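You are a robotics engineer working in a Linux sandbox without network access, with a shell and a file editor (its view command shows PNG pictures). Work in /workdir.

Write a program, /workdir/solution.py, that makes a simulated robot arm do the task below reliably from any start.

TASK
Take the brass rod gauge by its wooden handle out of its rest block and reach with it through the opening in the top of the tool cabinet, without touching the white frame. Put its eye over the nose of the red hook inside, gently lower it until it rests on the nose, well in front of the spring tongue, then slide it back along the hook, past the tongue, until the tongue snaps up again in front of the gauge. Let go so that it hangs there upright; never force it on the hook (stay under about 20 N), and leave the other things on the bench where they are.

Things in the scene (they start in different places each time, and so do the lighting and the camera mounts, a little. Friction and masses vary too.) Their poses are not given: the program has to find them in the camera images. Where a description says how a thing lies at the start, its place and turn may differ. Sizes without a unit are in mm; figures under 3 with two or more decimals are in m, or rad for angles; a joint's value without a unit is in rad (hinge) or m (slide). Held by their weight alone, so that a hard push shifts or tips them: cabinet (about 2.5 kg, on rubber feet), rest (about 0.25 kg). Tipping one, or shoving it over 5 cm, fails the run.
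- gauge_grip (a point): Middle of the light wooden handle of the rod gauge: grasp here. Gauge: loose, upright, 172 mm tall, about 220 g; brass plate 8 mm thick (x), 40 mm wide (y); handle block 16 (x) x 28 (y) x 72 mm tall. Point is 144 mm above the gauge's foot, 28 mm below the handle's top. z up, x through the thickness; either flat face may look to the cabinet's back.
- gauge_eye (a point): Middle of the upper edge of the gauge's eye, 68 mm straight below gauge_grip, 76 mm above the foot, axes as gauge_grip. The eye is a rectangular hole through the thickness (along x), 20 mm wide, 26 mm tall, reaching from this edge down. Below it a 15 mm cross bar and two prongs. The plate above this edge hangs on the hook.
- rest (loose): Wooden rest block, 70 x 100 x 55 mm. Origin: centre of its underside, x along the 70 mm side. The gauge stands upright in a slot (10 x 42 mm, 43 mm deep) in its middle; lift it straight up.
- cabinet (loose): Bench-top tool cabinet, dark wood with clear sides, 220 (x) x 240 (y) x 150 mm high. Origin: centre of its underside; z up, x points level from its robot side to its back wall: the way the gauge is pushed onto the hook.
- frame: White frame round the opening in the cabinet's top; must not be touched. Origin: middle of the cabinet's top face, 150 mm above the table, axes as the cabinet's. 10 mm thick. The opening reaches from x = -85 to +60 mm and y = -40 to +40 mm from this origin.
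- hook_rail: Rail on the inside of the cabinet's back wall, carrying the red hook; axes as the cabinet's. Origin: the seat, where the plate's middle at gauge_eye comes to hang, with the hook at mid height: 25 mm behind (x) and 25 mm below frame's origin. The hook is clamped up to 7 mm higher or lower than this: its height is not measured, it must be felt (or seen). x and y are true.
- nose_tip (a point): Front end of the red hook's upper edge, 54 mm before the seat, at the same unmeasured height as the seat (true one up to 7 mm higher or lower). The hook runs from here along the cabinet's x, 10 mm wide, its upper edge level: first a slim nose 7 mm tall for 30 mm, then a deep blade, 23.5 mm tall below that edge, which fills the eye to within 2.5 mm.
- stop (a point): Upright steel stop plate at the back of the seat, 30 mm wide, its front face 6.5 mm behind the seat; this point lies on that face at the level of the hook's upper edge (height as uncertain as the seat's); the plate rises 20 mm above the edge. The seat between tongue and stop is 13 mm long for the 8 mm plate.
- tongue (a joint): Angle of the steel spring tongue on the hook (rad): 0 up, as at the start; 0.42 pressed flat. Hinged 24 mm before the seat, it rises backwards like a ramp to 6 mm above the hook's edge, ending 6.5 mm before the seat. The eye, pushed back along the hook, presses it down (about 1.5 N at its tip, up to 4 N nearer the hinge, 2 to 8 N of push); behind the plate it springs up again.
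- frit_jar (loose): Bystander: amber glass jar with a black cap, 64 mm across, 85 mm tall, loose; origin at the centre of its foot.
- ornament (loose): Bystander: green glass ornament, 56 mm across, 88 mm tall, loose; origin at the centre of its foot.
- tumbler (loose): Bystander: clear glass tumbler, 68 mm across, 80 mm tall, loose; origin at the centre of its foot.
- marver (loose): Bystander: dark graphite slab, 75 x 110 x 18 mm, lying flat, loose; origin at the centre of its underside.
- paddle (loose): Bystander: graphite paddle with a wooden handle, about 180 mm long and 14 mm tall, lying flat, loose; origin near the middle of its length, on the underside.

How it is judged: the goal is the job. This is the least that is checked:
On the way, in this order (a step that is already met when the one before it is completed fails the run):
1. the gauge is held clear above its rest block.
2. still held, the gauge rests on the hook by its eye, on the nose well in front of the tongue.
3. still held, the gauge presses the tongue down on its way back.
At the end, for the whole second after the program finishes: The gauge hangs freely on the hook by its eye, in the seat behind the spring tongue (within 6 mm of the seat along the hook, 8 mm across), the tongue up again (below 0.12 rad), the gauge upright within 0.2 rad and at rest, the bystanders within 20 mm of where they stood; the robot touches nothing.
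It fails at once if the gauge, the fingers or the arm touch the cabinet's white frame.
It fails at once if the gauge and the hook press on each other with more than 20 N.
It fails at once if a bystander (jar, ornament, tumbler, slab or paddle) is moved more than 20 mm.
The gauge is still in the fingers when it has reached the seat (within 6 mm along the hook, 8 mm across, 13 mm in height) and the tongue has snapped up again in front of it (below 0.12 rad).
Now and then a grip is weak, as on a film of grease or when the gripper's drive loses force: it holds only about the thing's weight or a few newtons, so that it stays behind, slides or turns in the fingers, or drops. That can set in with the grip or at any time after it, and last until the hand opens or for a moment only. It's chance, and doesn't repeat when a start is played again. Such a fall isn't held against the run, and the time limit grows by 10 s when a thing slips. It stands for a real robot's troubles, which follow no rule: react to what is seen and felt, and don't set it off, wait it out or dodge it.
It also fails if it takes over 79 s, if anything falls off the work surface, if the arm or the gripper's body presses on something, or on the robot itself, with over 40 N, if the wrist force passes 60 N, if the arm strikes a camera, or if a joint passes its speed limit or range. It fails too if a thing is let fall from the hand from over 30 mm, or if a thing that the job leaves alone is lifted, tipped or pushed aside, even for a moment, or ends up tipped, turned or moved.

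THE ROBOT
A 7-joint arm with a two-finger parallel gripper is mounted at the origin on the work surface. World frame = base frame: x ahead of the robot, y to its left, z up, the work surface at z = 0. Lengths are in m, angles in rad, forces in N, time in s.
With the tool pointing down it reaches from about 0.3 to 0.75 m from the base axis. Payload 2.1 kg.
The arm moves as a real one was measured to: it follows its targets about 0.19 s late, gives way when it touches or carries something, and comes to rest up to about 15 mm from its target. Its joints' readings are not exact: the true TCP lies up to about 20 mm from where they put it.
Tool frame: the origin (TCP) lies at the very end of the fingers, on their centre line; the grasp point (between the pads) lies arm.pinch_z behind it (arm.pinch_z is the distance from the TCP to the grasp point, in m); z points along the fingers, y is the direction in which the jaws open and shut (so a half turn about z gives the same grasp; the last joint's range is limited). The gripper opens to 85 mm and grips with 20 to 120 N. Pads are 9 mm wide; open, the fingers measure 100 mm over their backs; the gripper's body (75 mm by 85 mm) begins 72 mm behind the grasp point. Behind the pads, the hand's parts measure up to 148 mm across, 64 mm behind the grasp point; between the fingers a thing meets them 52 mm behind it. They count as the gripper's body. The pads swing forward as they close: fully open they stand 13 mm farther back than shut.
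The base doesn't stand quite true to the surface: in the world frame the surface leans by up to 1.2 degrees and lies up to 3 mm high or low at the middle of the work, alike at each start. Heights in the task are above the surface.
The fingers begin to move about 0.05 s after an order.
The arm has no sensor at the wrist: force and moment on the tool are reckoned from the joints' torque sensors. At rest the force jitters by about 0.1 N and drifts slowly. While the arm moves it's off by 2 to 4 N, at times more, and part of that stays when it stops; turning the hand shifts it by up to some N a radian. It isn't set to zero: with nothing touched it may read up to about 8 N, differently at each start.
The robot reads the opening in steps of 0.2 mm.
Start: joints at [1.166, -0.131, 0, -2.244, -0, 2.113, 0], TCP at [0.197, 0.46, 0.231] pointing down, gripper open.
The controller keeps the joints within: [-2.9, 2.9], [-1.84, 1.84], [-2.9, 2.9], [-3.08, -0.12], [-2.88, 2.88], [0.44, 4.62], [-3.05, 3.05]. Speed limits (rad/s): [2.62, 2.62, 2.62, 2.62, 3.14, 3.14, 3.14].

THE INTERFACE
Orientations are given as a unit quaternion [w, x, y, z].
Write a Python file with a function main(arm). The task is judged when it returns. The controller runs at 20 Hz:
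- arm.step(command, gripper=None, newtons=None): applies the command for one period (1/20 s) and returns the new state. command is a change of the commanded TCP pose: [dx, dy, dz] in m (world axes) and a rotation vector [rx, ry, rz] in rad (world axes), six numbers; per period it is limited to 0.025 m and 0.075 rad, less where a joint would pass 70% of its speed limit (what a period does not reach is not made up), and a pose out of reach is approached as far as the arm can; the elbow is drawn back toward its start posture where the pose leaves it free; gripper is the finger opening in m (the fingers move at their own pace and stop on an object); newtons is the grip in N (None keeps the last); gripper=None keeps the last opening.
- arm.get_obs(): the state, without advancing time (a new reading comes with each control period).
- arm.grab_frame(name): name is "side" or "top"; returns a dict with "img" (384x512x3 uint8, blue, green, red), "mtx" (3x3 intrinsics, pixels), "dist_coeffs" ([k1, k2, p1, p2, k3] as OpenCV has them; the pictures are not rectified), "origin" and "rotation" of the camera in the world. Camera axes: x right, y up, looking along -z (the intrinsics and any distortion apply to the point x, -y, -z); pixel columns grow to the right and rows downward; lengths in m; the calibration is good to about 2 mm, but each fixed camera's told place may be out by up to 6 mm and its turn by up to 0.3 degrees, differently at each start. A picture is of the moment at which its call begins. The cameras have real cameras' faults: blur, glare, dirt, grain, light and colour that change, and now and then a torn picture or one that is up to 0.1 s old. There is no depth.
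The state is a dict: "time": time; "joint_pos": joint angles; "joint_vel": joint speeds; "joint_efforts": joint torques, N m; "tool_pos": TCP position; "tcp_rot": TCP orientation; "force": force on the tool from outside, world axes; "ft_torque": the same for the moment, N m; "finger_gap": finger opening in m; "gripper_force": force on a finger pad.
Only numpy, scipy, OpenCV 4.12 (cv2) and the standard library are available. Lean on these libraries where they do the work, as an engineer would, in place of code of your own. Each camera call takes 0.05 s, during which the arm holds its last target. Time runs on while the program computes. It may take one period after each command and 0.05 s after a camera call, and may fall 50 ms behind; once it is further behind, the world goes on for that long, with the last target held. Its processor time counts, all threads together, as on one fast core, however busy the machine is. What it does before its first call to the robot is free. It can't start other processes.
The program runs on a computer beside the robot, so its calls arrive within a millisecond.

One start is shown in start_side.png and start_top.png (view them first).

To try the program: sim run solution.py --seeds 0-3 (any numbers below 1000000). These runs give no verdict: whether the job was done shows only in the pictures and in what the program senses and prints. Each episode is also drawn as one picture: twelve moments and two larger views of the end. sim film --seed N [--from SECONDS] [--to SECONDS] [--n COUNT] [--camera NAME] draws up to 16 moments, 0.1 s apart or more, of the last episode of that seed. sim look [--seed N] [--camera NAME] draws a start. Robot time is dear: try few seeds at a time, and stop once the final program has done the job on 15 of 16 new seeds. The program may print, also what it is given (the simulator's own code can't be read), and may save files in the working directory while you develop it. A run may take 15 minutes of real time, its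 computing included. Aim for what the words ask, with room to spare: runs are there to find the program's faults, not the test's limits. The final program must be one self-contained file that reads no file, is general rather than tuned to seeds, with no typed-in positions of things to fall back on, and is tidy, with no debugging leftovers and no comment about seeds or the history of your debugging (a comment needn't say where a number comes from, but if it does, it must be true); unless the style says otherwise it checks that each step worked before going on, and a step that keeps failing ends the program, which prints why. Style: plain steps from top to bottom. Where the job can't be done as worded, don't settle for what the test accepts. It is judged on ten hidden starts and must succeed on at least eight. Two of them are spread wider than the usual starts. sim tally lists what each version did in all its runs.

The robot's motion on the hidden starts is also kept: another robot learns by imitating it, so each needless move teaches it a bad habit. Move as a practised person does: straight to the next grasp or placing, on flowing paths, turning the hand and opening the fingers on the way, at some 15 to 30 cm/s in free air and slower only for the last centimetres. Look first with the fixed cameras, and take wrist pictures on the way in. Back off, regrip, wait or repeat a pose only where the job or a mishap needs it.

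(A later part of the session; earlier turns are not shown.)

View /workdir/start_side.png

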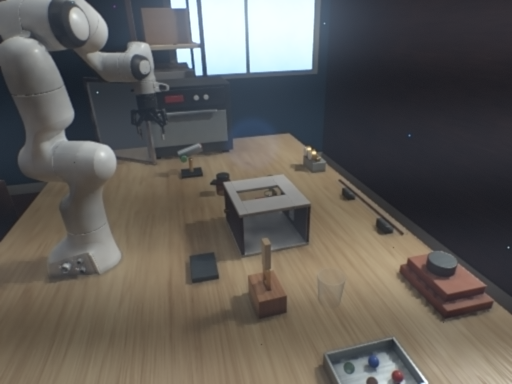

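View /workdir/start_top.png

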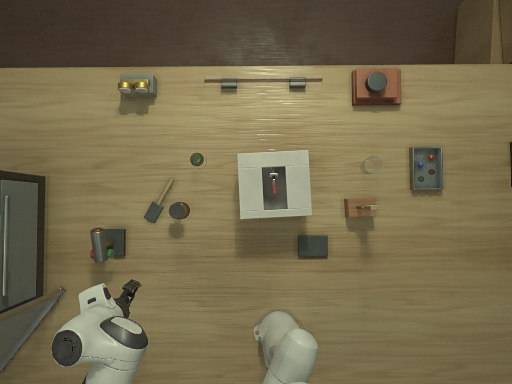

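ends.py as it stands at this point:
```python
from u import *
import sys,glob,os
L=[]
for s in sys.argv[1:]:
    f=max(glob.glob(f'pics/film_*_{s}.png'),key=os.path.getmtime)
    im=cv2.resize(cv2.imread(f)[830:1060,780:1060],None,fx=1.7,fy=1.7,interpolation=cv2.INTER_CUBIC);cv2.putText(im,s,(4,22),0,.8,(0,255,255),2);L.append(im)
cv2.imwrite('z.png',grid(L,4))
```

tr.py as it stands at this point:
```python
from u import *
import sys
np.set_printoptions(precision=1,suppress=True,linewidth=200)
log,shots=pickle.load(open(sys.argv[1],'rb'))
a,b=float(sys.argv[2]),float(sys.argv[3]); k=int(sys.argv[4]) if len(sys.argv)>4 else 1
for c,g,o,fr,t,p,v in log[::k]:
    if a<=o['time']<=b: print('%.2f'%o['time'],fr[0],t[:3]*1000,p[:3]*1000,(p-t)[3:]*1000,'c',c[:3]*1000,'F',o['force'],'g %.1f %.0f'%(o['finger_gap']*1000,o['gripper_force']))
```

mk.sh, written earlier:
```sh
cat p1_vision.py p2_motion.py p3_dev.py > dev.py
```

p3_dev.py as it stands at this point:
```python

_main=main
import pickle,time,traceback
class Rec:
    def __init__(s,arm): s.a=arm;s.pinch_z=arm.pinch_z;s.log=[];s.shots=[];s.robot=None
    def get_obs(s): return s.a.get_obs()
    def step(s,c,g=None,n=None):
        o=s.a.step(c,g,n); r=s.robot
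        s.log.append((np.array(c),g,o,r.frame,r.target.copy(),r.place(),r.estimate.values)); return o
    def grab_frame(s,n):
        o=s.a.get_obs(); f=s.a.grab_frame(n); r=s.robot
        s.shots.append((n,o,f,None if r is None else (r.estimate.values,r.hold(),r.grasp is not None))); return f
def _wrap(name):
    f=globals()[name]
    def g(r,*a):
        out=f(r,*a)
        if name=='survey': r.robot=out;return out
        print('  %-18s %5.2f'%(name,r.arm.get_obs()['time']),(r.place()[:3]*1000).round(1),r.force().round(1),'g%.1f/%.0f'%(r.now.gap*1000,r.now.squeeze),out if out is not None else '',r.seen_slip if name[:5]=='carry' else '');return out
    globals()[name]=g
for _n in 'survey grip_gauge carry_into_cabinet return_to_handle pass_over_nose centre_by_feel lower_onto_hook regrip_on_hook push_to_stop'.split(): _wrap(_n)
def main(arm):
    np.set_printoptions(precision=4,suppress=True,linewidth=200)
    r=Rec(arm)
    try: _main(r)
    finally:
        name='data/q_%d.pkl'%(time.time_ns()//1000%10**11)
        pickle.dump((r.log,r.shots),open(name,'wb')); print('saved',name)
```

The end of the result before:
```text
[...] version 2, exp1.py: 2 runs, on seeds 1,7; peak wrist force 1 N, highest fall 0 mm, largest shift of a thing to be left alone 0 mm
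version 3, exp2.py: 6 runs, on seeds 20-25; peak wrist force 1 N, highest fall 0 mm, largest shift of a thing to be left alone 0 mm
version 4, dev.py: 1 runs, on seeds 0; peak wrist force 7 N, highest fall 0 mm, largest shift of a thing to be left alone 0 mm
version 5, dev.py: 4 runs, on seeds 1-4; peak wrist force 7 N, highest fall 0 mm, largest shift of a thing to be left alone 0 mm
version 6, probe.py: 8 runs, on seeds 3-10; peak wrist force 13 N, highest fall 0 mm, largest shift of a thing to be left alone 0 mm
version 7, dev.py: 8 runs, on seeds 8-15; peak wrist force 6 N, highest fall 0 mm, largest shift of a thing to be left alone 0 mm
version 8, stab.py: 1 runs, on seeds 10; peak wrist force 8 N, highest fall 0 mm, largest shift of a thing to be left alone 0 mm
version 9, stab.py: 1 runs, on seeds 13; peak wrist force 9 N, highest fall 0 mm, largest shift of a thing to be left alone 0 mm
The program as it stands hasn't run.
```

```bash
cd /workdir && sed -n 1000,1040p solution.py; sed -i 's/centre_by_feel/centre_eye/' p3_dev.py; sh mk.sh; sim run dev.py --seeds 10,13,2 | grep -vE "drawn|printed"; python3 ends.py 10 13 2
```

```text
        if upright > max(0, *rolled):
            return
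    raise Failed("let go of the gauge in the seat, but cannot see it hanging upright")


def main(arm):
    try:
        robot = survey(arm)
        reach_for_gauge(robot)
        for _ in range(4):
            grip_gauge(robot)
            if carry_into_cabinet(robot):
                break
            return_to_handle(robot)
        else:
            raise Failed("the gauge keeps slipping out of the fingers")
        thread_eye(robot)
        centre_eye(robot)
        lower_onto_hook(robot)
        slide_to_seat(robot)
        let_go(robot)
        print("The gauge hangs in the seat.")
    except Failed as why:
        print(f"Stopped: {why}.")
seed 10: ran (18.56 s, 0.26 s of it while the program computed)
  peaks (forces smoothed over 0.04 s; joint_speed as a share of its limit): {'wrist_N': 6.26, 'joint_speed': 0.28}
      grip_gauge          6.46 [ 1.8  0.2 76.7] [-1.4  0.3  0. ] g14.4/68  
      carry_into_cabinet 10.36 [-50.1  -1.  141.9] [-1.3 -0.2 -1.8] g14.4/68 True -0.0015000000000000013
      pass_over_nose     11.56 [-22.9   0.5 134.4] [-1.5 -0.9 -2. ] g14.4/68 True 
      centre_eye         12.41 [-16.4   5.7 134.6] [-0.6 -0.9 -2. ] g14.4/68  
      lower_onto_hook    13.56 [-17.3   1.8 126.1] [-1.6 -0.4  2.5] g14.4/69  
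      push_to_stop       15.76 [ 29.6   1.4 126.3] [-5.3 -0.7  2. ] g14.4/69 seated 
    The gauge hangs in the seat.
    saved data/q_23478373901.pkl
seed 13: ran (18.14 s, 0.29 s of it while the program computed)
  peaks (forces smoothed over 0.04 s; joint_speed as a share of its limit): {'wrist_N': 5.88, 'joint_speed': 0.31}
      grip_gauge          5.89 [ 1.7 -1.1 76.2] [-0.  -0.1  5.4] g14.4/69  
      carry_into_cabinet  9.74 [-50.   -1.7 142. ] [ 2.1 -0.5 -1.2] g14.4/68 True -0.0015000000000000013
      pass_over_nose     10.94 [-22.2   0.5 134.3] [ 1.9  0.5 -2.1] g14.4/68 True 
      centre_eye         11.79 [-16.1   5.9 134.6] [ 1.1 -0.4 -2.3] g14.4/68  
      lower_onto_hook    13.19 [-17.9   1.1 120.5] [-0.  -0.1  3. ] g14.4/69  
      push_to_stop       15.34 [ 29.4   1.6 120.7] [-2.7  1.1  2.5] g14.4/69 seated 
    The gauge hangs in the seat.
    saved data/q_23476309971.pkl
seed 2: ran (16.37 s, 0.32 s of it while the program computed)
  peaks (forces smoothed over 0.04 s; joint_speed as a share of its limit): {'wrist_N': 6.54, 'joint_speed': 0.2}
      grip_gauge          3.97 [ 0.5  0.4 76.2] [ 1.4 -1.4  4.4] g14.4/68  
      carry_into_cabinet  8.37 [-49.7  -0.7 141.8] [-0.2 -0.4 -2. ] g14.4/68 True -1.734723475976807e-18
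      pass_over_nose      9.52 [-22.    0.4 134.3] [-0.5 -1.4 -2.4] g14.4/68 True 
      centre_eye         10.37 [-15.5   3.4 134. ] [-0.1 -3.4 -2.5] g14.4/68  
      lower_onto_hook    11.42 [-18.5   1.2 127.9] [-0.  -1.7  1.7] g14.4/69  
      push_to_stop       13.57 [ 27.9  -1.2 128. ] [-4.9 -1.5  3.6] g14.4/69 seated 
    The gauge hangs in the seat.
    saved data/q_23478874838.pkl
3 run
```

View /workdir/z.png

```bash
cd /workdir && python3 tr.py data/q_23478373901.pkl 11.3 16.5 1; python3 tr.py data/q_23478874838.pkl 9.4 14.2 2
```

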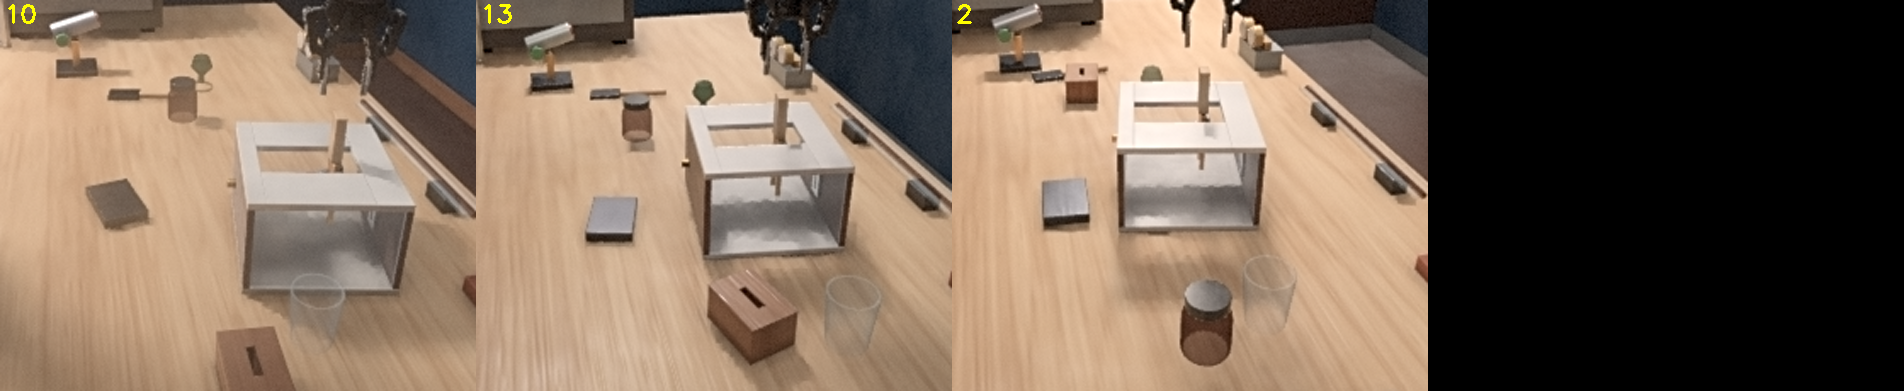

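```text
11.31 c [-20.9   0.  135.5] [-37.2   0.3 135.2] [ 0.2 -6.7  0.8] c [ 1.8 -0.3  0. ] F [-1.1  3.4 -0. ] g 14.4 68
11.36 c [-19.1   0.  135.5] [-34.7   0.3 135.1] [ 0.3 -8.7  0.8] c [ 1.8 -0.3  0.1] F [-0.8  3.6 -0.5] g 14.4 68
11.41 c [-17.4   0.  135.5] [-32.1   0.3 135. ] [  0.3 -10.9   0.9] c [ 1.8 -0.4  0.1] F [-0.4  3.7 -0.2] g 14.4 68
11.46 c [-15.6   0.  135.5] [-29.3   0.3 134.8] [  0.3 -13.    0.9] c [ 1.9 -0.4  0.2] F [-0.3  3.3 -0. ] g 14.4 68
11.51 c [-13.9   0.  135.5] [-26.8   0.3 134.7] [  0.4 -13.9   1. ] c [ 1.8 -0.4  0.2] F [-0.1  3.1  0.4] g 14.4 68
11.56 c [-12.1   0.  135.5] [-24.7   0.4 134.5] [  0.5 -13.3   1.1] c [ 1.7 -0.4  0.2] F [-0.1  3.1  0.1] g 14.4 68
11.61 c [-18.    2.  135.5] [-22.9   0.5 134.4] [  0.6 -11.6   1.1] c [-1.2  2.5  0.2] F [0.2 3.  0.3] g 14.4 68
11.66 c [-18.    4.  135.5] [-21.1   0.6 134.4] [ 0.8 -9.5  1.2] c [0.  2.  0.1] F [0.2 3.6 0.6] g 14.4 68
11.71 c [-18.    6.  135.5] [-19.2   0.7 134.5] [ 0.9 -7.7  1.3] c [-0.  2.  0.] F [0.6 2.9 0.4] g 14.4 68
11.76 c [-18.    8.  135.5] [-17.6   1.  134.5] [ 1.  -6.6  0.9] c [-0.1  2.1  0.1] F [0.3 2.9 0.4] g 14.4 68
11.81 c [-18.   10.  135.5] [-16.4   1.7 134.4] [ 1.1 -6.   0.5] c [-0.   2.1  0.2] F [0.2 2.8 0. ] g 14.4 68
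11.86 c [-18.   12.  135.5] [-15.7   2.9 134.2] [ 1.1 -5.5  0.1] c [0.1 2.  0.2] F [-0.   2.4  0.8] g 14.4 68
11.91 c [-18.   14.  135.5] [-15.4   4.5 134.1] [ 1.1 -5.1 -0.1] c [0.2 2.  0.2] F [-0.4  2.9  0.5] g 14.4 68
11.96 c [-18.   15.  135.5] [-15.5   6.6 134.1] [ 1.2 -4.5 -0.1] c [-0.   1.1  0.2] F [-0.3  0.3 -0.4] g 14.4 68
12.01 c [-18.   15.  135.5] [-15.5   7.5 134.2] [-2.  -4.1  0.7] c [-0.3 -0.1  0.2] F [-0.1  0.6 -0.3] g 14.4 68
12.06 c [-18.   15.  135.5] [-15.6   7.5 134.2] [-6.1 -4.   0.8] c [-0.3 -0.1  0.1] F [ 0.1  0.3 -0.2] g 14.4 68
12.11 c [-18.   15.  135.5] [-15.6   7.6 134.2] [-8.5 -3.8  0.6] c [-0.3 -0.1  0.2] F [ 0.2  0.3 -0.1] g 14.4 68
12.16 c [-18.   12.9 135.5] [-15.6   7.6 134.2] [-9.7 -3.7  0.3] c [-0.7 -2.4  0.2] F [0.3 0.9 0. ] g 14.4 68
12.21 c [-18.   10.7 135.5] [-15.6   7.4 134.2] [-9.8 -3.7 -0.1] c [-0.7 -2.3  0.2] F [0.2 1.6 0.1] g 14.4 68
12.26 c [-18.    8.6 135.5] [-15.7   7.2 134.2] [-10.   -3.6  -0.3] c [-0.7 -2.3  0.1] F [0.3 2.2 0.1] g 14.4 68
12.31 c [-18.    6.4 135.5] [-15.8   7.1 134.3] [-10.   -3.1  -0.5] c [-0.6 -2.2  0.1] F [ 0.4  3.  -0. ] g 14.4 68
12.36 c [-18.    4.3 135.5] [-15.9   6.9 134.4] [-10.2  -2.5  -0.8] c [-0.5 -2.2  0.1] F [0.9 3.  0. ] g 14.4 68
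12.41 c [-18.    2.1 135.5] [-16.2   6.5 134.5] [-10.4  -1.7  -1.4] c [-0.5 -2.2  0.1] F [0.9 3.1 0.7] g 14.4 68
12.46 c [-18.    2.1 134.5] [-16.4   5.7 134.6] [-10.8  -1.1  -2.4] c [ 1.   3.8 -1.6] F [1.  3.3 0.6] g 14.4 68
12.51 c [-18.    2.1 133.5] [-16.5   4.5 134.6] [-11.5  -0.9  -4.1] c [ 0.2 -0.3 -1. ] F [0.5 3.2 0.9] g 14.4 68
12.56 c [-18.    2.1 132.5] [-16.5   2.9 134.6] [-12.3  -0.7  -5.9] c [ 0.1 -0.1 -1. ] F [0.1 3.4 0.4] g 14.4 68
12.61 c [-18.    2.1 131.5] [-16.6   1.5 134.6] [-12.9  -0.7  -7.3] c [ 0.1  0.  -1. ] F [0.4 3.7 0.4] g 14.4 68
12.66 c [-18.    2.1 130.5] [-16.6   1.  134.6] [-12.8  -0.6  -7.5] c [-0.  -0.3 -1. ] F [0.5 3.8 0.3] g 14.4 68
12.71 c [-18.    2.1 129.5] [-16.6   0.9 134.6] [-11.8  -0.6  -7. ] c [-0.1 -0.4 -1. ] F [0.6 3.8 0.6] g 14.4 68
12.76 c [-18.    2.1 128.5] [-16.6   1.2 134.6] [-10.4  -0.7  -5.9] c [-0.2 -0.4 -1. ] F [0.6 3.8 1. ] g 14.4 68
12.81 c [-18.    2.1 127.5] [-16.6   1.5 134.5] [-9.  -0.5 -4.6] c [-0.1 -0.2 -1. ] F [0.8 3.7 0.9] g 14.4 68
12.86 c [-18.    2.1 126.5] [-16.7   1.7 134.2] [-7.7 -0.1 -3.5] c [-0.1 -0.1 -1. ] F [0.6 3.4 1.2] g 14.4 68
12.91 c [-18.    2.1 125.5] [-16.8   1.7 133.7] [-6.7  0.5 -2.9] c [-0.1  0.  -1. ] F [0.8 3.4 1.3] g 14.4 68
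12.96 c [-18.    2.1 124.5] [-17.    1.6 133.1] [-6.   1.4 -2.6] c [ 0.   0.1 -1. ] F [0.8 3.4 1.5] g 14.4 68
13.01 c [-18.    2.1 123.5] [-17.3   1.4 132.3] [-5.5  2.6 -2.6] c [ 0.1  0.2 -1. ] F [0.6 3.2 1.4] g 14.4 68
13.06 c [-18.    2.1 122.5] [-17.6   1.2 131.5] [-5.2  4.  -2.6] c [ 0.1  0.2 -1. ] F [0.5 3.4 1.1] g 14.4 68
13.11 c [-18.    2.1 121.5] [-18.1   1.1 130.5] [-4.8  5.6 -2.7] c [ 0.3  0.1 -1. ] F [0.4 3.6 1.4] g 14.4 68
13.16 c [-18.    2.1 120.5] [-18.7   1.1 129.4] [-4.4  7.5 -2.7] c [ 0.4  0.1 -1. ] F [0.8 3.9 1.5] g 14.4 68
13.21 c [-18.    2.1 119.5] [-19.3   1.2 128.4] [-4.   9.3 -2.4] c [ 0.4 -0.1 -1. ] F [0.2 3.4 2. ] g 14.4 68
13.26 c [-18.    2.1 118.5] [-19.9   1.3 127.4] [-3.6 11.  -2.3] c [ 0.5 -0.1 -1. ] F [0.6 3.5 1.7] g 14.4 68
13.31 c [-18.    2.1 117.5] [-20.3   1.5 126.5] [-3.2 11.7 -2.1] c [ 0.4 -0.1 -1. ] F [-0.6  3.6  4.7] g 14.4 69
13.36 c [-18.    2.1 116.5] [-20.1   1.6 126. ] [-3.  10.8 -1.9] c [ 0.1 -0.  -1. ] F [-0.   3.5  3.7] g 14.4 69
13.41 c [-18.    2.1 116.5] [-19.2   1.6 126.1] [-2.8  8.2 -1.7] c [-0.4  0.1  0. ] F [-0.2  3.6  3.9] g 14.4 69
13.46 c [-18.    2.1 116.5] [-18.4   1.7 126.1] [-2.6  5.7 -1.6] c [-0.4  0.1  0. ] F [-0.1  3.7  4.4] g 14.4 69
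13.51 c [-18.    2.1 116.5] [-17.8   1.8 126. ] [-2.4  3.6 -1.5] c [-0.4  0.1  0. ] F [-0.2  3.7  4.7] g 14.4 69
13.56 c [-18.    2.1 116.5] [-17.3   1.8 126.1] [-2.2  2.3 -1.4] c [-0.3  0.1  0. ] F [-0.1  3.8  4.8] g 14.4 69
13.61 c [-16.6   2.1 116.5] [-17.3   1.8 126.1] [-2.1  2.  -1.3] c [ 1.6 -0.3  0.2] F [-0.1  3.8  4.9] g 14.4 69
13.66 c [-15.2   2.1 116.5] [-17.3   1.8 126. ] [-2.1  2.1 -1.1] c [ 1.1 -0.2  0. ] F [-0.1  3.7  5. ] g 14.4 69
13.71 c [-13.8   2.1 116.5] [-17.3   1.9 126. ] [-2.   2.  -0.9] c [ 1.1 -0.2 -0. ] F [-0.1  3.7  5. ] g 14.4 69
13.76 c [-12.4   2.1 116.5] [-17.3   1.9 126. ] [-2.   2.1 -0.8] c [ 1.1 -0.2 -0.1] F [-0.2  3.6  5. ] g 14.4 69
13.81 c [-11.    2.1 116.5] [-17.3   1.9 126.1] [-1.9  2.  -0.8] c [ 1.2 -0.2 -0.1] F [-0.2  3.6  5. ] g 14.4 69
13.86 c [ -9.6   2.1 116.5] [-17.3   1.9 126.1] [-1.8  2.  -0.8] c [ 1.2 -0.2 -0.1] F [-0.2  3.5  5. ] g 14.4 69
13.91 c [ -8.2   2.1 116.5] [-17.3   1.9 126.1] [-1.6  2.  -0.7] c [ 1.2 -0.2 -0.1] F [0.  3.6 4.8] g 14.4 69
13.96 c [ -6.8   2.1 116.5] [-17.2   1.9 126.1] [-1.5  1.9 -0.7] c [ 1.3 -0.2 -0. ] F [-0.2  3.6  4.5] g 14.4 69
14.01 c [ -5.4   2.1 116.5] [-17.1   1.9 126.1] [-1.4  1.9 -0.7] c [ 1.3 -0.2 -0. ] F [-0.2  3.8  4.5] g 14.4 69
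14.06 c [ -4.    2.1 116.5] [-16.8   2.  126.1] [-1.1  1.5 -0.7] c [ 1.3 -0.2 -0. ] F [-0.5  3.8  4.5] g 14.4 69
14.11 c [ -2.6   2.1 116.5] [-16.1   2.1 126.1] [-0.6  0.9 -0.7] c [ 1.3 -0.3 -0. ] F [-0.2  4.   4.2] g 14.4 69
14.16 c [ -1.2   2.1 116.5] [-15.    2.2 126.1] [-0.3 -0.2 -0.8] c [ 1.4 -0.3 -0. ] F [-0.3  4.   4.1] g 14.4 69
14.21 c [  0.2   2.1 116.5] [-13.6   2.2 126.1] [-0.1 -1.5 -0.7] c [ 1.4 -0.3 -0. ] F [-0.2  4.3  4.2] g 14.4 69
14.26 c [  1.6   2.1 116.5] [-12.1   2.1 126.1] [ 0.  -3.  -0.8] c [ 1.4 -0.2 -0. ] F [-0.6  4.6  3.9] g 14.4 69
14.31 c [  3.    2.1 116.5] [-10.3   2.1 126.1] [ 0.  -4.8 -0.8] c [ 1.4 -0.2 -0. ] F [-1.4  5.3  4.1] g 14.4 69
14.36 c [  4.4   2.1 116.5] [ -8.3   2.1 126.1] [ 0.1 -6.7 -0.8] c [ 1.5 -0.2 -0. ] F [-1.5  5.1  4.1] g 14.4 69
14.41 c [  5.8   2.1 116.5] [ -6.1   1.9 126.1] [-0.  -8.8 -0.8] c [ 1.5 -0.2 -0. ] F [-1.6  4.7  4.1] g 14.4 69
14.46 c [  7.2   2.1 116.5] [ -3.8   1.9 126.1] [ -0.1 -11.   -0.8] c [ 1.5 -0.2 -0. ] F [-1.6  4.3  3.6] g 14.4 69
14.51 c [  8.6   2.1 116.5] [ -1.8   1.8 126.1] [ -0.1 -12.1  -0.8] c [ 1.5 -0.2 -0. ] F [-1.5  4.2  4.1] g 14.4 69
14.56 c [ 10.    2.1 116.5] [ -0.1   1.7 126.1] [ -0.  -11.8  -0.8] c [ 1.4 -0.2 -0. ] F [-2.6  4.5  5. ] g 14.4 69
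14.61 c [ 11.4   2.1 116.5] [  1.    1.7 126.2] [ 0.  -9.4 -0.8] c [ 1.3 -0.1 -0. ] F [-2.7  4.5  4.2] g 14.4 69
14.66 c [ 12.8   2.1 116.5] [  1.3   1.6 126.2] [ 0.2 -4.7 -0.8] c [ 1.2 -0.1  0. ] F [-2.9  4.8  4.2] g 14.4 69
14.71 c [ 14.2   2.1 116.5] [  1.8   1.6 126.2] [ 0.3 -0.6 -0.8] c [ 1.2 -0.1  0. ] F [-2.9  5.   4.3] g 14.4 69
14.76 c [ 15.6   2.1 116.5] [  2.6   1.6 126.2] [ 0.5  1.9 -0.8] c [ 1.3 -0.1 -0. ] F [-2.7  5.1  4.1] g 14.4 69
14.81 c [ 17.    2.1 116.5] [  4.1   1.5 126.2] [ 0.5  2.  -0.8] c [ 1.4 -0.1 -0. ] F [-2.1  5.3  4. ] g 14.4 69
14.86 c [ 18.4   2.1 116.5] [  6.1   1.4 126.2] [ 0.5  0.1 -0.9] c [ 1.5 -0.1 -0. ] F [-1.   4.7  3.2] g 14.4 69
14.91 c [ 19.8   2.1 116.5] [  8.    1.3 126.2] [ 0.5 -1.9 -0.9] c [ 1.5 -0.1 -0. ] F [-1.1  4.5  3.2] g 14.4 69
14.96 c [ 21.2   2.1 116.5] [  9.9   1.3 126.2] [ 0.5 -4.  -1. ] c [ 1.5 -0.1 -0. ] F [-1.4  5.   3.5] g 14.4 69
15.01 c [ 22.6   2.1 116.5] [ 11.9   1.2 126.1] [ 0.4 -5.9 -1.1] c [ 1.5 -0.1 -0. ] F [-1.4  4.6  3.2] g 14.4 69
15.06 c [ 24.    2.1 116.5] [ 13.7   1.2 126.2] [ 0.5 -7.  -1.1] c [ 1.5 -0.1 -0. ] F [-1.2  4.9  2.8] g 14.4 69
15.11 c [ 25.4   2.1 116.5] [ 15.2   1.1 126.2] [ 0.5 -6.7 -1.1] c [ 1.4 -0.1 -0. ] F [-0.7  5.   3.1] g 14.4 69
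15.16 c [ 26.8   2.1 116.5] [ 16.5   1.  126.2] [ 0.6 -5.7 -1.1] c [ 1.4 -0.1 -0. ] F [-0.6  4.7  2.8] g 14.4 69
15.21 c [ 28.2   2.1 116.5] [ 17.9   1.  126.1] [ 0.6 -4.4 -1.1] c [ 1.4 -0.1 -0. ] F [-0.8  4.6  3.2] g 14.4 69
15.26 c [ 29.6   2.1 116.5] [ 19.4   0.9 126.2] [ 0.8 -3.4 -1.2] c [ 1.4 -0.  -0. ] F [-1.1  4.7  3.4] g 14.4 69
15.31 c [ 31.    2.1 116.5] [ 21.    0.8 126.2] [ 0.8 -2.9 -1.3] c [ 1.4 -0.  -0. ] F [-0.8  4.6  3.8] g 14.4 69
15.36 c [ 32.4   2.1 116.5] [ 22.6   0.8 126.2] [ 0.9 -2.7 -1.2] c [ 1.4 -0.1 -0. ] F [-0.9  4.4  3.6] g 14.4 69
15.41 c [ 33.8   2.1 116.5] [ 24.2   0.8 126.2] [ 0.9 -2.6 -1.2] c [ 1.4 -0.1 -0. ] F [-0.6  4.2  3.2] g 14.4 69
15.46 c [ 35.2   2.1 116.5] [ 25.7   0.8 126.2] [ 0.9 -2.6 -1.1] c [ 1.4 -0.1 -0. ] F [-0.7  4.1  2.7] g 14.4 69
15.51 c [ 36.6   2.1 116.5] [ 27.1   1.  126.2] [ 0.9 -2.5 -0.8] c [ 1.4 -0.2 -0. ] F [-0.7  4.1  3.4] g 14.4 69
15.56 c [ 38.    2.1 116.5] [ 28.5   1.2 126.2] [ 0.9 -2.2 -0.6] c [ 1.4 -0.3 -0. ] F [-3.8  3.6  5.9] g 14.4 69
15.61 c [ 39.4   2.1 116.5] [ 29.7   1.4 126.2] [ 1.  -1.5 -0.3] c [ 1.3 -0.3 -0. ] F [-2.6  3.3  3.6] g 14.4 69
15.66 c [ 40.8   2.1 116.5] [ 29.6   1.4 126.2] [ 1.   2.8 -0.2] c [ 1.2 -0.1 -0. ] F [-3.1  3.8  3.7] g 14.4 69
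15.71 c [ 42.2   2.1 116.5] [ 29.6   1.4 126.2] [ 1.2  6.4 -0.2] c [ 1.2 -0.1 -0. ] F [-3.9  4.1  4.2] g 14.4 69
15.76 c [ 43.6   2.1 116.5] [ 29.5   1.4 126.2] [ 1.3  9.7 -0.3] c [ 1.2 -0.1 -0. ] F [-4.4  4.   4.7] g 14.4 69
15.81 c [ 43.6   2.1 116.5] [ 29.6   1.4 126.3] [ 1.4 12.2 -0.2] c [-3.2 -0.2  0.8] F [-5.1  3.9  4.6] g 14.4 69
15.86 c [ 43.6   2.1 116.5] [ 29.6   1.4 126.2] [ 1.4 14.2 -0.2] c [-4.8 -0.3  1.3] F [-4.9  3.8  4.5] g 14.4 69
15.91 c [ 43.6   2.1 116.5] [ 29.6   1.5 126.3] [ 1.4 15.4 -0.2] c [-4.8 -0.3  1.3] F [-4.2  3.5  3.5] g 14.4 69
15.96 c [ 43.6   2.1 116.5] [ 29.5   1.4 126.2] [ 1.5 15.9 -0.3] c [-3.2 -0.2  0.8] F [-3.6  3.4  3.7] g 14.4 69
16.01 c [ 43.6   2.1 116.5] [ 29.4   1.5 126.2] [ 1.5 16.2 -0.2] c [-0. -0.  0.] F [-3.   3.3  3.8] g 14.4 69
16.06 c [ 43.6   2.1 116.5] [ 29.4   1.5 126.2] [ 1.5 16.3 -0.2] c [-0. -0.  0.] F [-2.8  3.4  3.8] g 14.4 69
16.11 c [ 29.3   1.4 126.2] [ 29.3   1.4 126.2] [0. 0. 0.] c [0. 0. 0.] F [-2.8  3.4  3.7] g 14.4 69
16.16 c [ 29.3   1.4 126.2] [ 29.3   1.5 126.2] [0.1 0.1 0. ] c [0. 0. 0.] F [-0.7  3.3  0.2] g 20.4 0
16.21 c [ 29.3   1.4 126.2] [ 29.1   1.5 126. ] [ 0.1  0.6 -0. ] c [0. 0. 0.] F [-0.2  3.   0.8] g 27.8 0
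16.26 c [ 29.3   1.4 126.2] [ 29.1   1.4 125.9] [ 0.   0.7 -0. ] c [0. 0. 0.] F [-0.3  3.2  0.6] g 35.4 0
16.31 c [ 29.3   1.4 126.2] [ 29.1   1.4 125.9] [ 0.   0.8 -0. ] c [0. 0. 0.] F [-0.2  3.1  0.8] g 42.8 0
16.36 c [ 29.3   1.4 126.6] [ 29.1   1.4 125.9] [0.  0.7 0. ] c [ 0.  -0.   0.6] F [-0.2  3.2  0.5] g 49.3 0
16.41 c [ 29.3   1.4 127.7] [ 29.1   1.5 125.9] [0.  0.7 0. ] c [-0.2  0.   1.1] F [-0.1  3.1  0.6] g 49.9 0
16.46 c [ 29.3   1.4 129.9] [ 29.1   1.5 125.9] [ 0.1  0.7 -0. ] c [-0.3  0.1  2.4] F [-0.1  3.3  0.5] g 49.9 0
9.47 c [-13.9   0.  135.5] [-26.9   0.5 134.4] [ 1.6 -8.8  0. ] c [ 1.7 -0.4  0.2] F [-0.8 -1.3 -5.1] g 14.4 68
9.57 c [-18.    2.  135.5] [-22.    0.4 134.3] [  1.9 -11.1  -0.2] c [-1.7  2.8  0.2] F [-1.7 -1.8 -4.8] g 14.4 68
9.67 c [-18.    6.  135.5] [-17.4   0.3 134.3] [  2.  -11.9  -0.4] c [-0.3  2.2  0.1] F [-0.7 -1.5 -4.2] g 14.4 68
9.77 c [-18.   10.  135.5] [-15.3   1.3 134.1] [ 1.4 -9.1 -0. ] c [0.2 2.1 0.2] F [-0.8 -1.6 -4.4] g 14.4 68
9.87 c [-18.   14.  135.5] [-15.6   4.2 133.9] [ 1.2 -5.1  4.6] c [0.5 2.  0.3] F [-1.2 -6.1 -4.4] g 14.4 68
9.97 c [-18.   15.  135.5] [-15.6   4.  134. ] [ 0.7 -2.6  4.2] c [-0.3  0.1  0.2] F [-1.3 -6.2 -5.6] g 14.4 68
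10.07 c [-18.   15.  135.5] [-15.7   4.6 134.1] [ 0.9 -1.5  4.9] c [-0.2  0.1  0.2] F [-1.2 -7.3 -5.5] g 14.4 68
10.17 c [-18.    9.7 135.5] [-15.7   4.4 134.1] [ 1.2 -1.1  4.2] c [-0.8 -2.7  0.2] F [-1.1 -6.8 -5.5] g 14.4 68
10.27 c [-18.    4.3 135.5] [-15.6   4.2 134.1] [ 1.6 -1.   3.4] c [-0.8 -2.7  0.3] F [-1.2 -4.5 -5.1] g 14.4 68
10.37 c [-18.   -1.  135.5] [-15.5   3.6 134.1] [ 2.  -0.8  2.2] c [-0.8 -2.6  0.3] F [-1.  -2.5 -5.3] g 14.4 68
10.47 c [-18.   -1.  133.5] [-15.5   3.2 134. ] [ 2.4 -0.6  1.2] c [-0.3 -1.1 -1. ] F [-0.7 -1.6 -5.6] g 14.4 68
10.57 c [-18.   -1.  131.5] [-15.5   3.2 134. ] [ 2.9 -0.4  1.1] c [-0.5 -1.7 -1. ] F [-0.7 -3.4 -5.5] g 14.4 68
10.67 c [-18.   -1.  129.5] [-15.5   3.3 134. ] [ 3.3 -0.3  1.2] c [-0.4 -0.9 -1. ] F [-0.3 -1.1 -5.3] g 14.4 68
10.77 c [-18.   -1.  127.5] [-15.7   2.6 133.7] [ 3.5  0.4 -0.2] c [-0.2 -0.1 -1. ] F [ 0.2 -1.  -5.2] g 14.4 68
10.87 c [-18.   -1.  125.5] [-16.6   1.5 132.6] [ 3.5  2.8 -1.8] c [ 0.2  0.1 -1. ] F [-0.1 -1.4 -5.4] g 14.4 68
10.97 c [-18.   -1.  123.5] [-18.3   0.5 131. ] [ 3.1  6.4 -3.1] c [ 0.5  0.  -1. ] F [ 0.6 -1.9 -5.5] g 14.4 68
11.07 c [-18.   -1.  121.5] [-20.1   0.2 129.3] [ 2.8 10.2 -3.3] c [ 0.7 -0.2 -1. ] F [ 0.6 -2.3 -5.5] g 14.4 68
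11.17 c [-18.   -1.  119.5] [-21.4   0.4 127.9] [ 2.8 12.2 -2.6] c [ 0.5 -0.4 -1. ] F [ 0.4 -1.8 -3.2] g 14.4 69
11.27 c [-18.   -1.  118.5] [-20.2   0.9 128. ] [ 3.8  8.4 -2.2] c [-0.2 -0.3  0. ] F [-0.1 -1.6 -1.7] g 14.4 69
11.37 c [-18.   -1.  118.5] [-19.    1.2 127.9] [ 4.9  4.5 -2.2] c [-0.3 -0.2  0. ] F [-0.5 -1.7 -1.2] g 14.4 69
11.47 c [-16.6  -1.  118.5] [-18.5   1.2 127.9] [ 5.5  3.3 -2.5] c [ 0.9 -0.4  0.2] F [-0.6 -1.6 -0.9] g 14.4 69
11.57 c [-13.8  -1.  118.5] [-18.5   1.2 127.9] [ 5.8  3.3 -2.7] c [ 1.2 -0.5  0. ] F [-0.7 -1.6 -0.6] g 14.4 69
11.67 c [-11.   -1.  118.5] [-18.5   1.1 127.9] [ 6.   3.4 -2.8] c [ 1.2 -0.4 -0. ] F [-0.7 -1.5 -0.5] g 14.4 69
11.77 c [ -8.2  -1.  118.5] [-18.4   1.1 127.9] [ 6.4  3.2 -3. ] c [ 1.2 -0.4 -0. ] F [-0.4 -1.4 -0.7] g 14.4 69
11.87 c [ -5.4  -1.  118.5] [-18.2   0.9 127.9] [ 6.5  2.7 -3.3] c [ 1.2 -0.4 -0. ] F [-0.3 -1.2 -1.3] g 14.4 69
11.97 c [ -2.6  -1.  118.5] [-17.4   0.3 127.9] [ 5.5  2.2 -3.2] c [ 1.3 -0.2 -0. ] F [-0.4 -1.3 -1. ] g 14.4 69
12.07 c [  0.2  -1.  118.5] [-15.5  -0.4 127.9] [ 4.   0.8 -3. ] c [ 1.3 -0.1 -0. ] F [-0.  -1.6 -1.2] g 14.4 68
12.17 c [  3.   -1.  118.5] [-12.7  -0.7 127.9] [ 3.1 -1.  -3.2] c [ 1.4 -0.2 -0. ] F [-0.5 -1.1 -1.6] g 14.4 68
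12.27 c [  5.8  -1.  118.5] [ -9.5  -0.7 127.9] [ 2.9 -2.9 -3.1] c [ 1.4 -0.4 -0. ] F [-0.5 -1.3 -1.6] g 14.4 68
12.37 c [  8.6  -1.  118.5] [ -5.8  -0.4 127.9] [ 3.  -5.2 -2.4] c [ 1.4 -0.4 -0. ] F [-0.2 -0.8 -0.8] g 14.4 69
12.47 c [ 11.4  -1.  118.5] [ -1.9  -0.2 127.9] [ 3.1 -7.7 -1.7] c [ 1.4 -0.4 -0. ] F [-2.4 -0.9  0.8] g 14.4 69
12.57 c [ 14.2  -1.  118.5] [  1.1  -0.1 128. ] [ 2.9 -8.2 -1.2] c [ 1.3 -0.4 -0. ] F [-1.5 -1.  -0.8] g 14.4 69
12.67 c [ 17.   -1.  118.5] [  4.1  -0.1 128. ] [ 2.7 -8.5 -0.7] c [ 1.4 -0.4 -0. ] F [-1.4 -1.5 -0.5] g 14.4 69
12.77 c [ 19.8  -1.  118.5] [  8.1  -0.2 128. ] [ 2.4 -9.7 -0.6] c [ 1.4 -0.3 -0. ] F [-1.2 -1.1 -0.5] g 14.4 69
12.87 c [ 22.6  -1.  118.5] [ 11.9  -0.5 128. ] [ 1.8 -9.3 -0.5] c [ 1.4 -0.2 -0. ] F [-1.9 -1.2 -0. ] g 14.4 69
12.97 c [ 25.4  -1.  118.5] [ 15.2  -0.8 128. ] [ 1.  -7.5 -0.3] c [ 1.4 -0.3 -0. ] F [-1.5 -1.1 -0.3] g 14.4 69
13.07 c [ 28.2  -1.  118.5] [ 18.3  -0.9 128. ] [ 0.3 -5.8 -0.1] c [ 1.4 -0.3 -0. ] F [-1.  -0.8 -0.9] g 14.4 69
13.17 c [ 31.   -1.  118.5] [ 21.5  -1.  128. ] [-0.1 -4.9  0. ] c [ 1.4 -0.3 -0. ] F [-1.6 -1.3 -0.2] g 14.4 69
13.27 c [ 33.8  -1.  118.5] [ 24.3  -1.  128. ] [-0.5 -4.1  0.2] c [ 1.4 -0.3 -0. ] F [-2.  -0.9 -0.4] g 14.4 69
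13.37 c [ 36.6  -1.  118.5] [ 27.1  -1.1 128. ] [-0.8 -3.4  0.3] c [ 1.4 -0.3 -0. ] F [-3.3 -0.3  0.9] g 14.4 69
13.47 c [ 39.4  -1.  118.5] [ 27.8  -1.1 128. ] [-1.8  2.2  1.1] c [ 1.2 -0.3 -0. ] F [-4.5 -0.9  0.5] g 14.4 69
13.57 c [ 42.2  -1.  118.5] [ 27.8  -1.1 128. ] [-2.7  7.9  2.1] c [ 1.2 -0.2 -0. ] F [-5.8 -0.3  1.1] g 14.4 69
13.67 c [ 42.2  -1.  118.5] [ 27.9  -1.2 128. ] [-3.2 11.3  2.2] c [-4.4  1.7  1. ] F [-5.6 -0.   1.2] g 14.4 69
13.77 c [ 42.2  -1.  118.5] [ 27.8  -1.1 128. ] [-3.1 12.6  2.2] c [-2.9  1.2  0.7] F [-4.2 -0.8  0.5] g 14.4 69
13.87 c [ 42.2  -1.  118.5] [ 27.6  -1.  128. ] [-2.9 13.   2.4] c [-0.  0.  0.] F [-3.3 -1.6  0.6] g 14.4 69
13.97 c [ 27.6  -0.9 128. ] [ 27.6  -1.  128. ] [ 0.   0.1 -0.1] c [0. 0. 0.] F [-1.  -1.1 -3.3] g 20.4 0
14.07 c [ 27.6  -0.9 128. ] [ 27.3  -0.8 127.7] [0.2 0.8 0.2] c [0. 0. 0.] F [-0.8 -1.1 -3.3] g 35.4 0
14.17 c [ 27.6  -0.9 128.4] [ 27.2  -0.5 127.7] [0.5 0.9 0.5] c [ 0.  -0.2  0.6] F [-0.2 -1.2 -2.9] g 49.3 0
```

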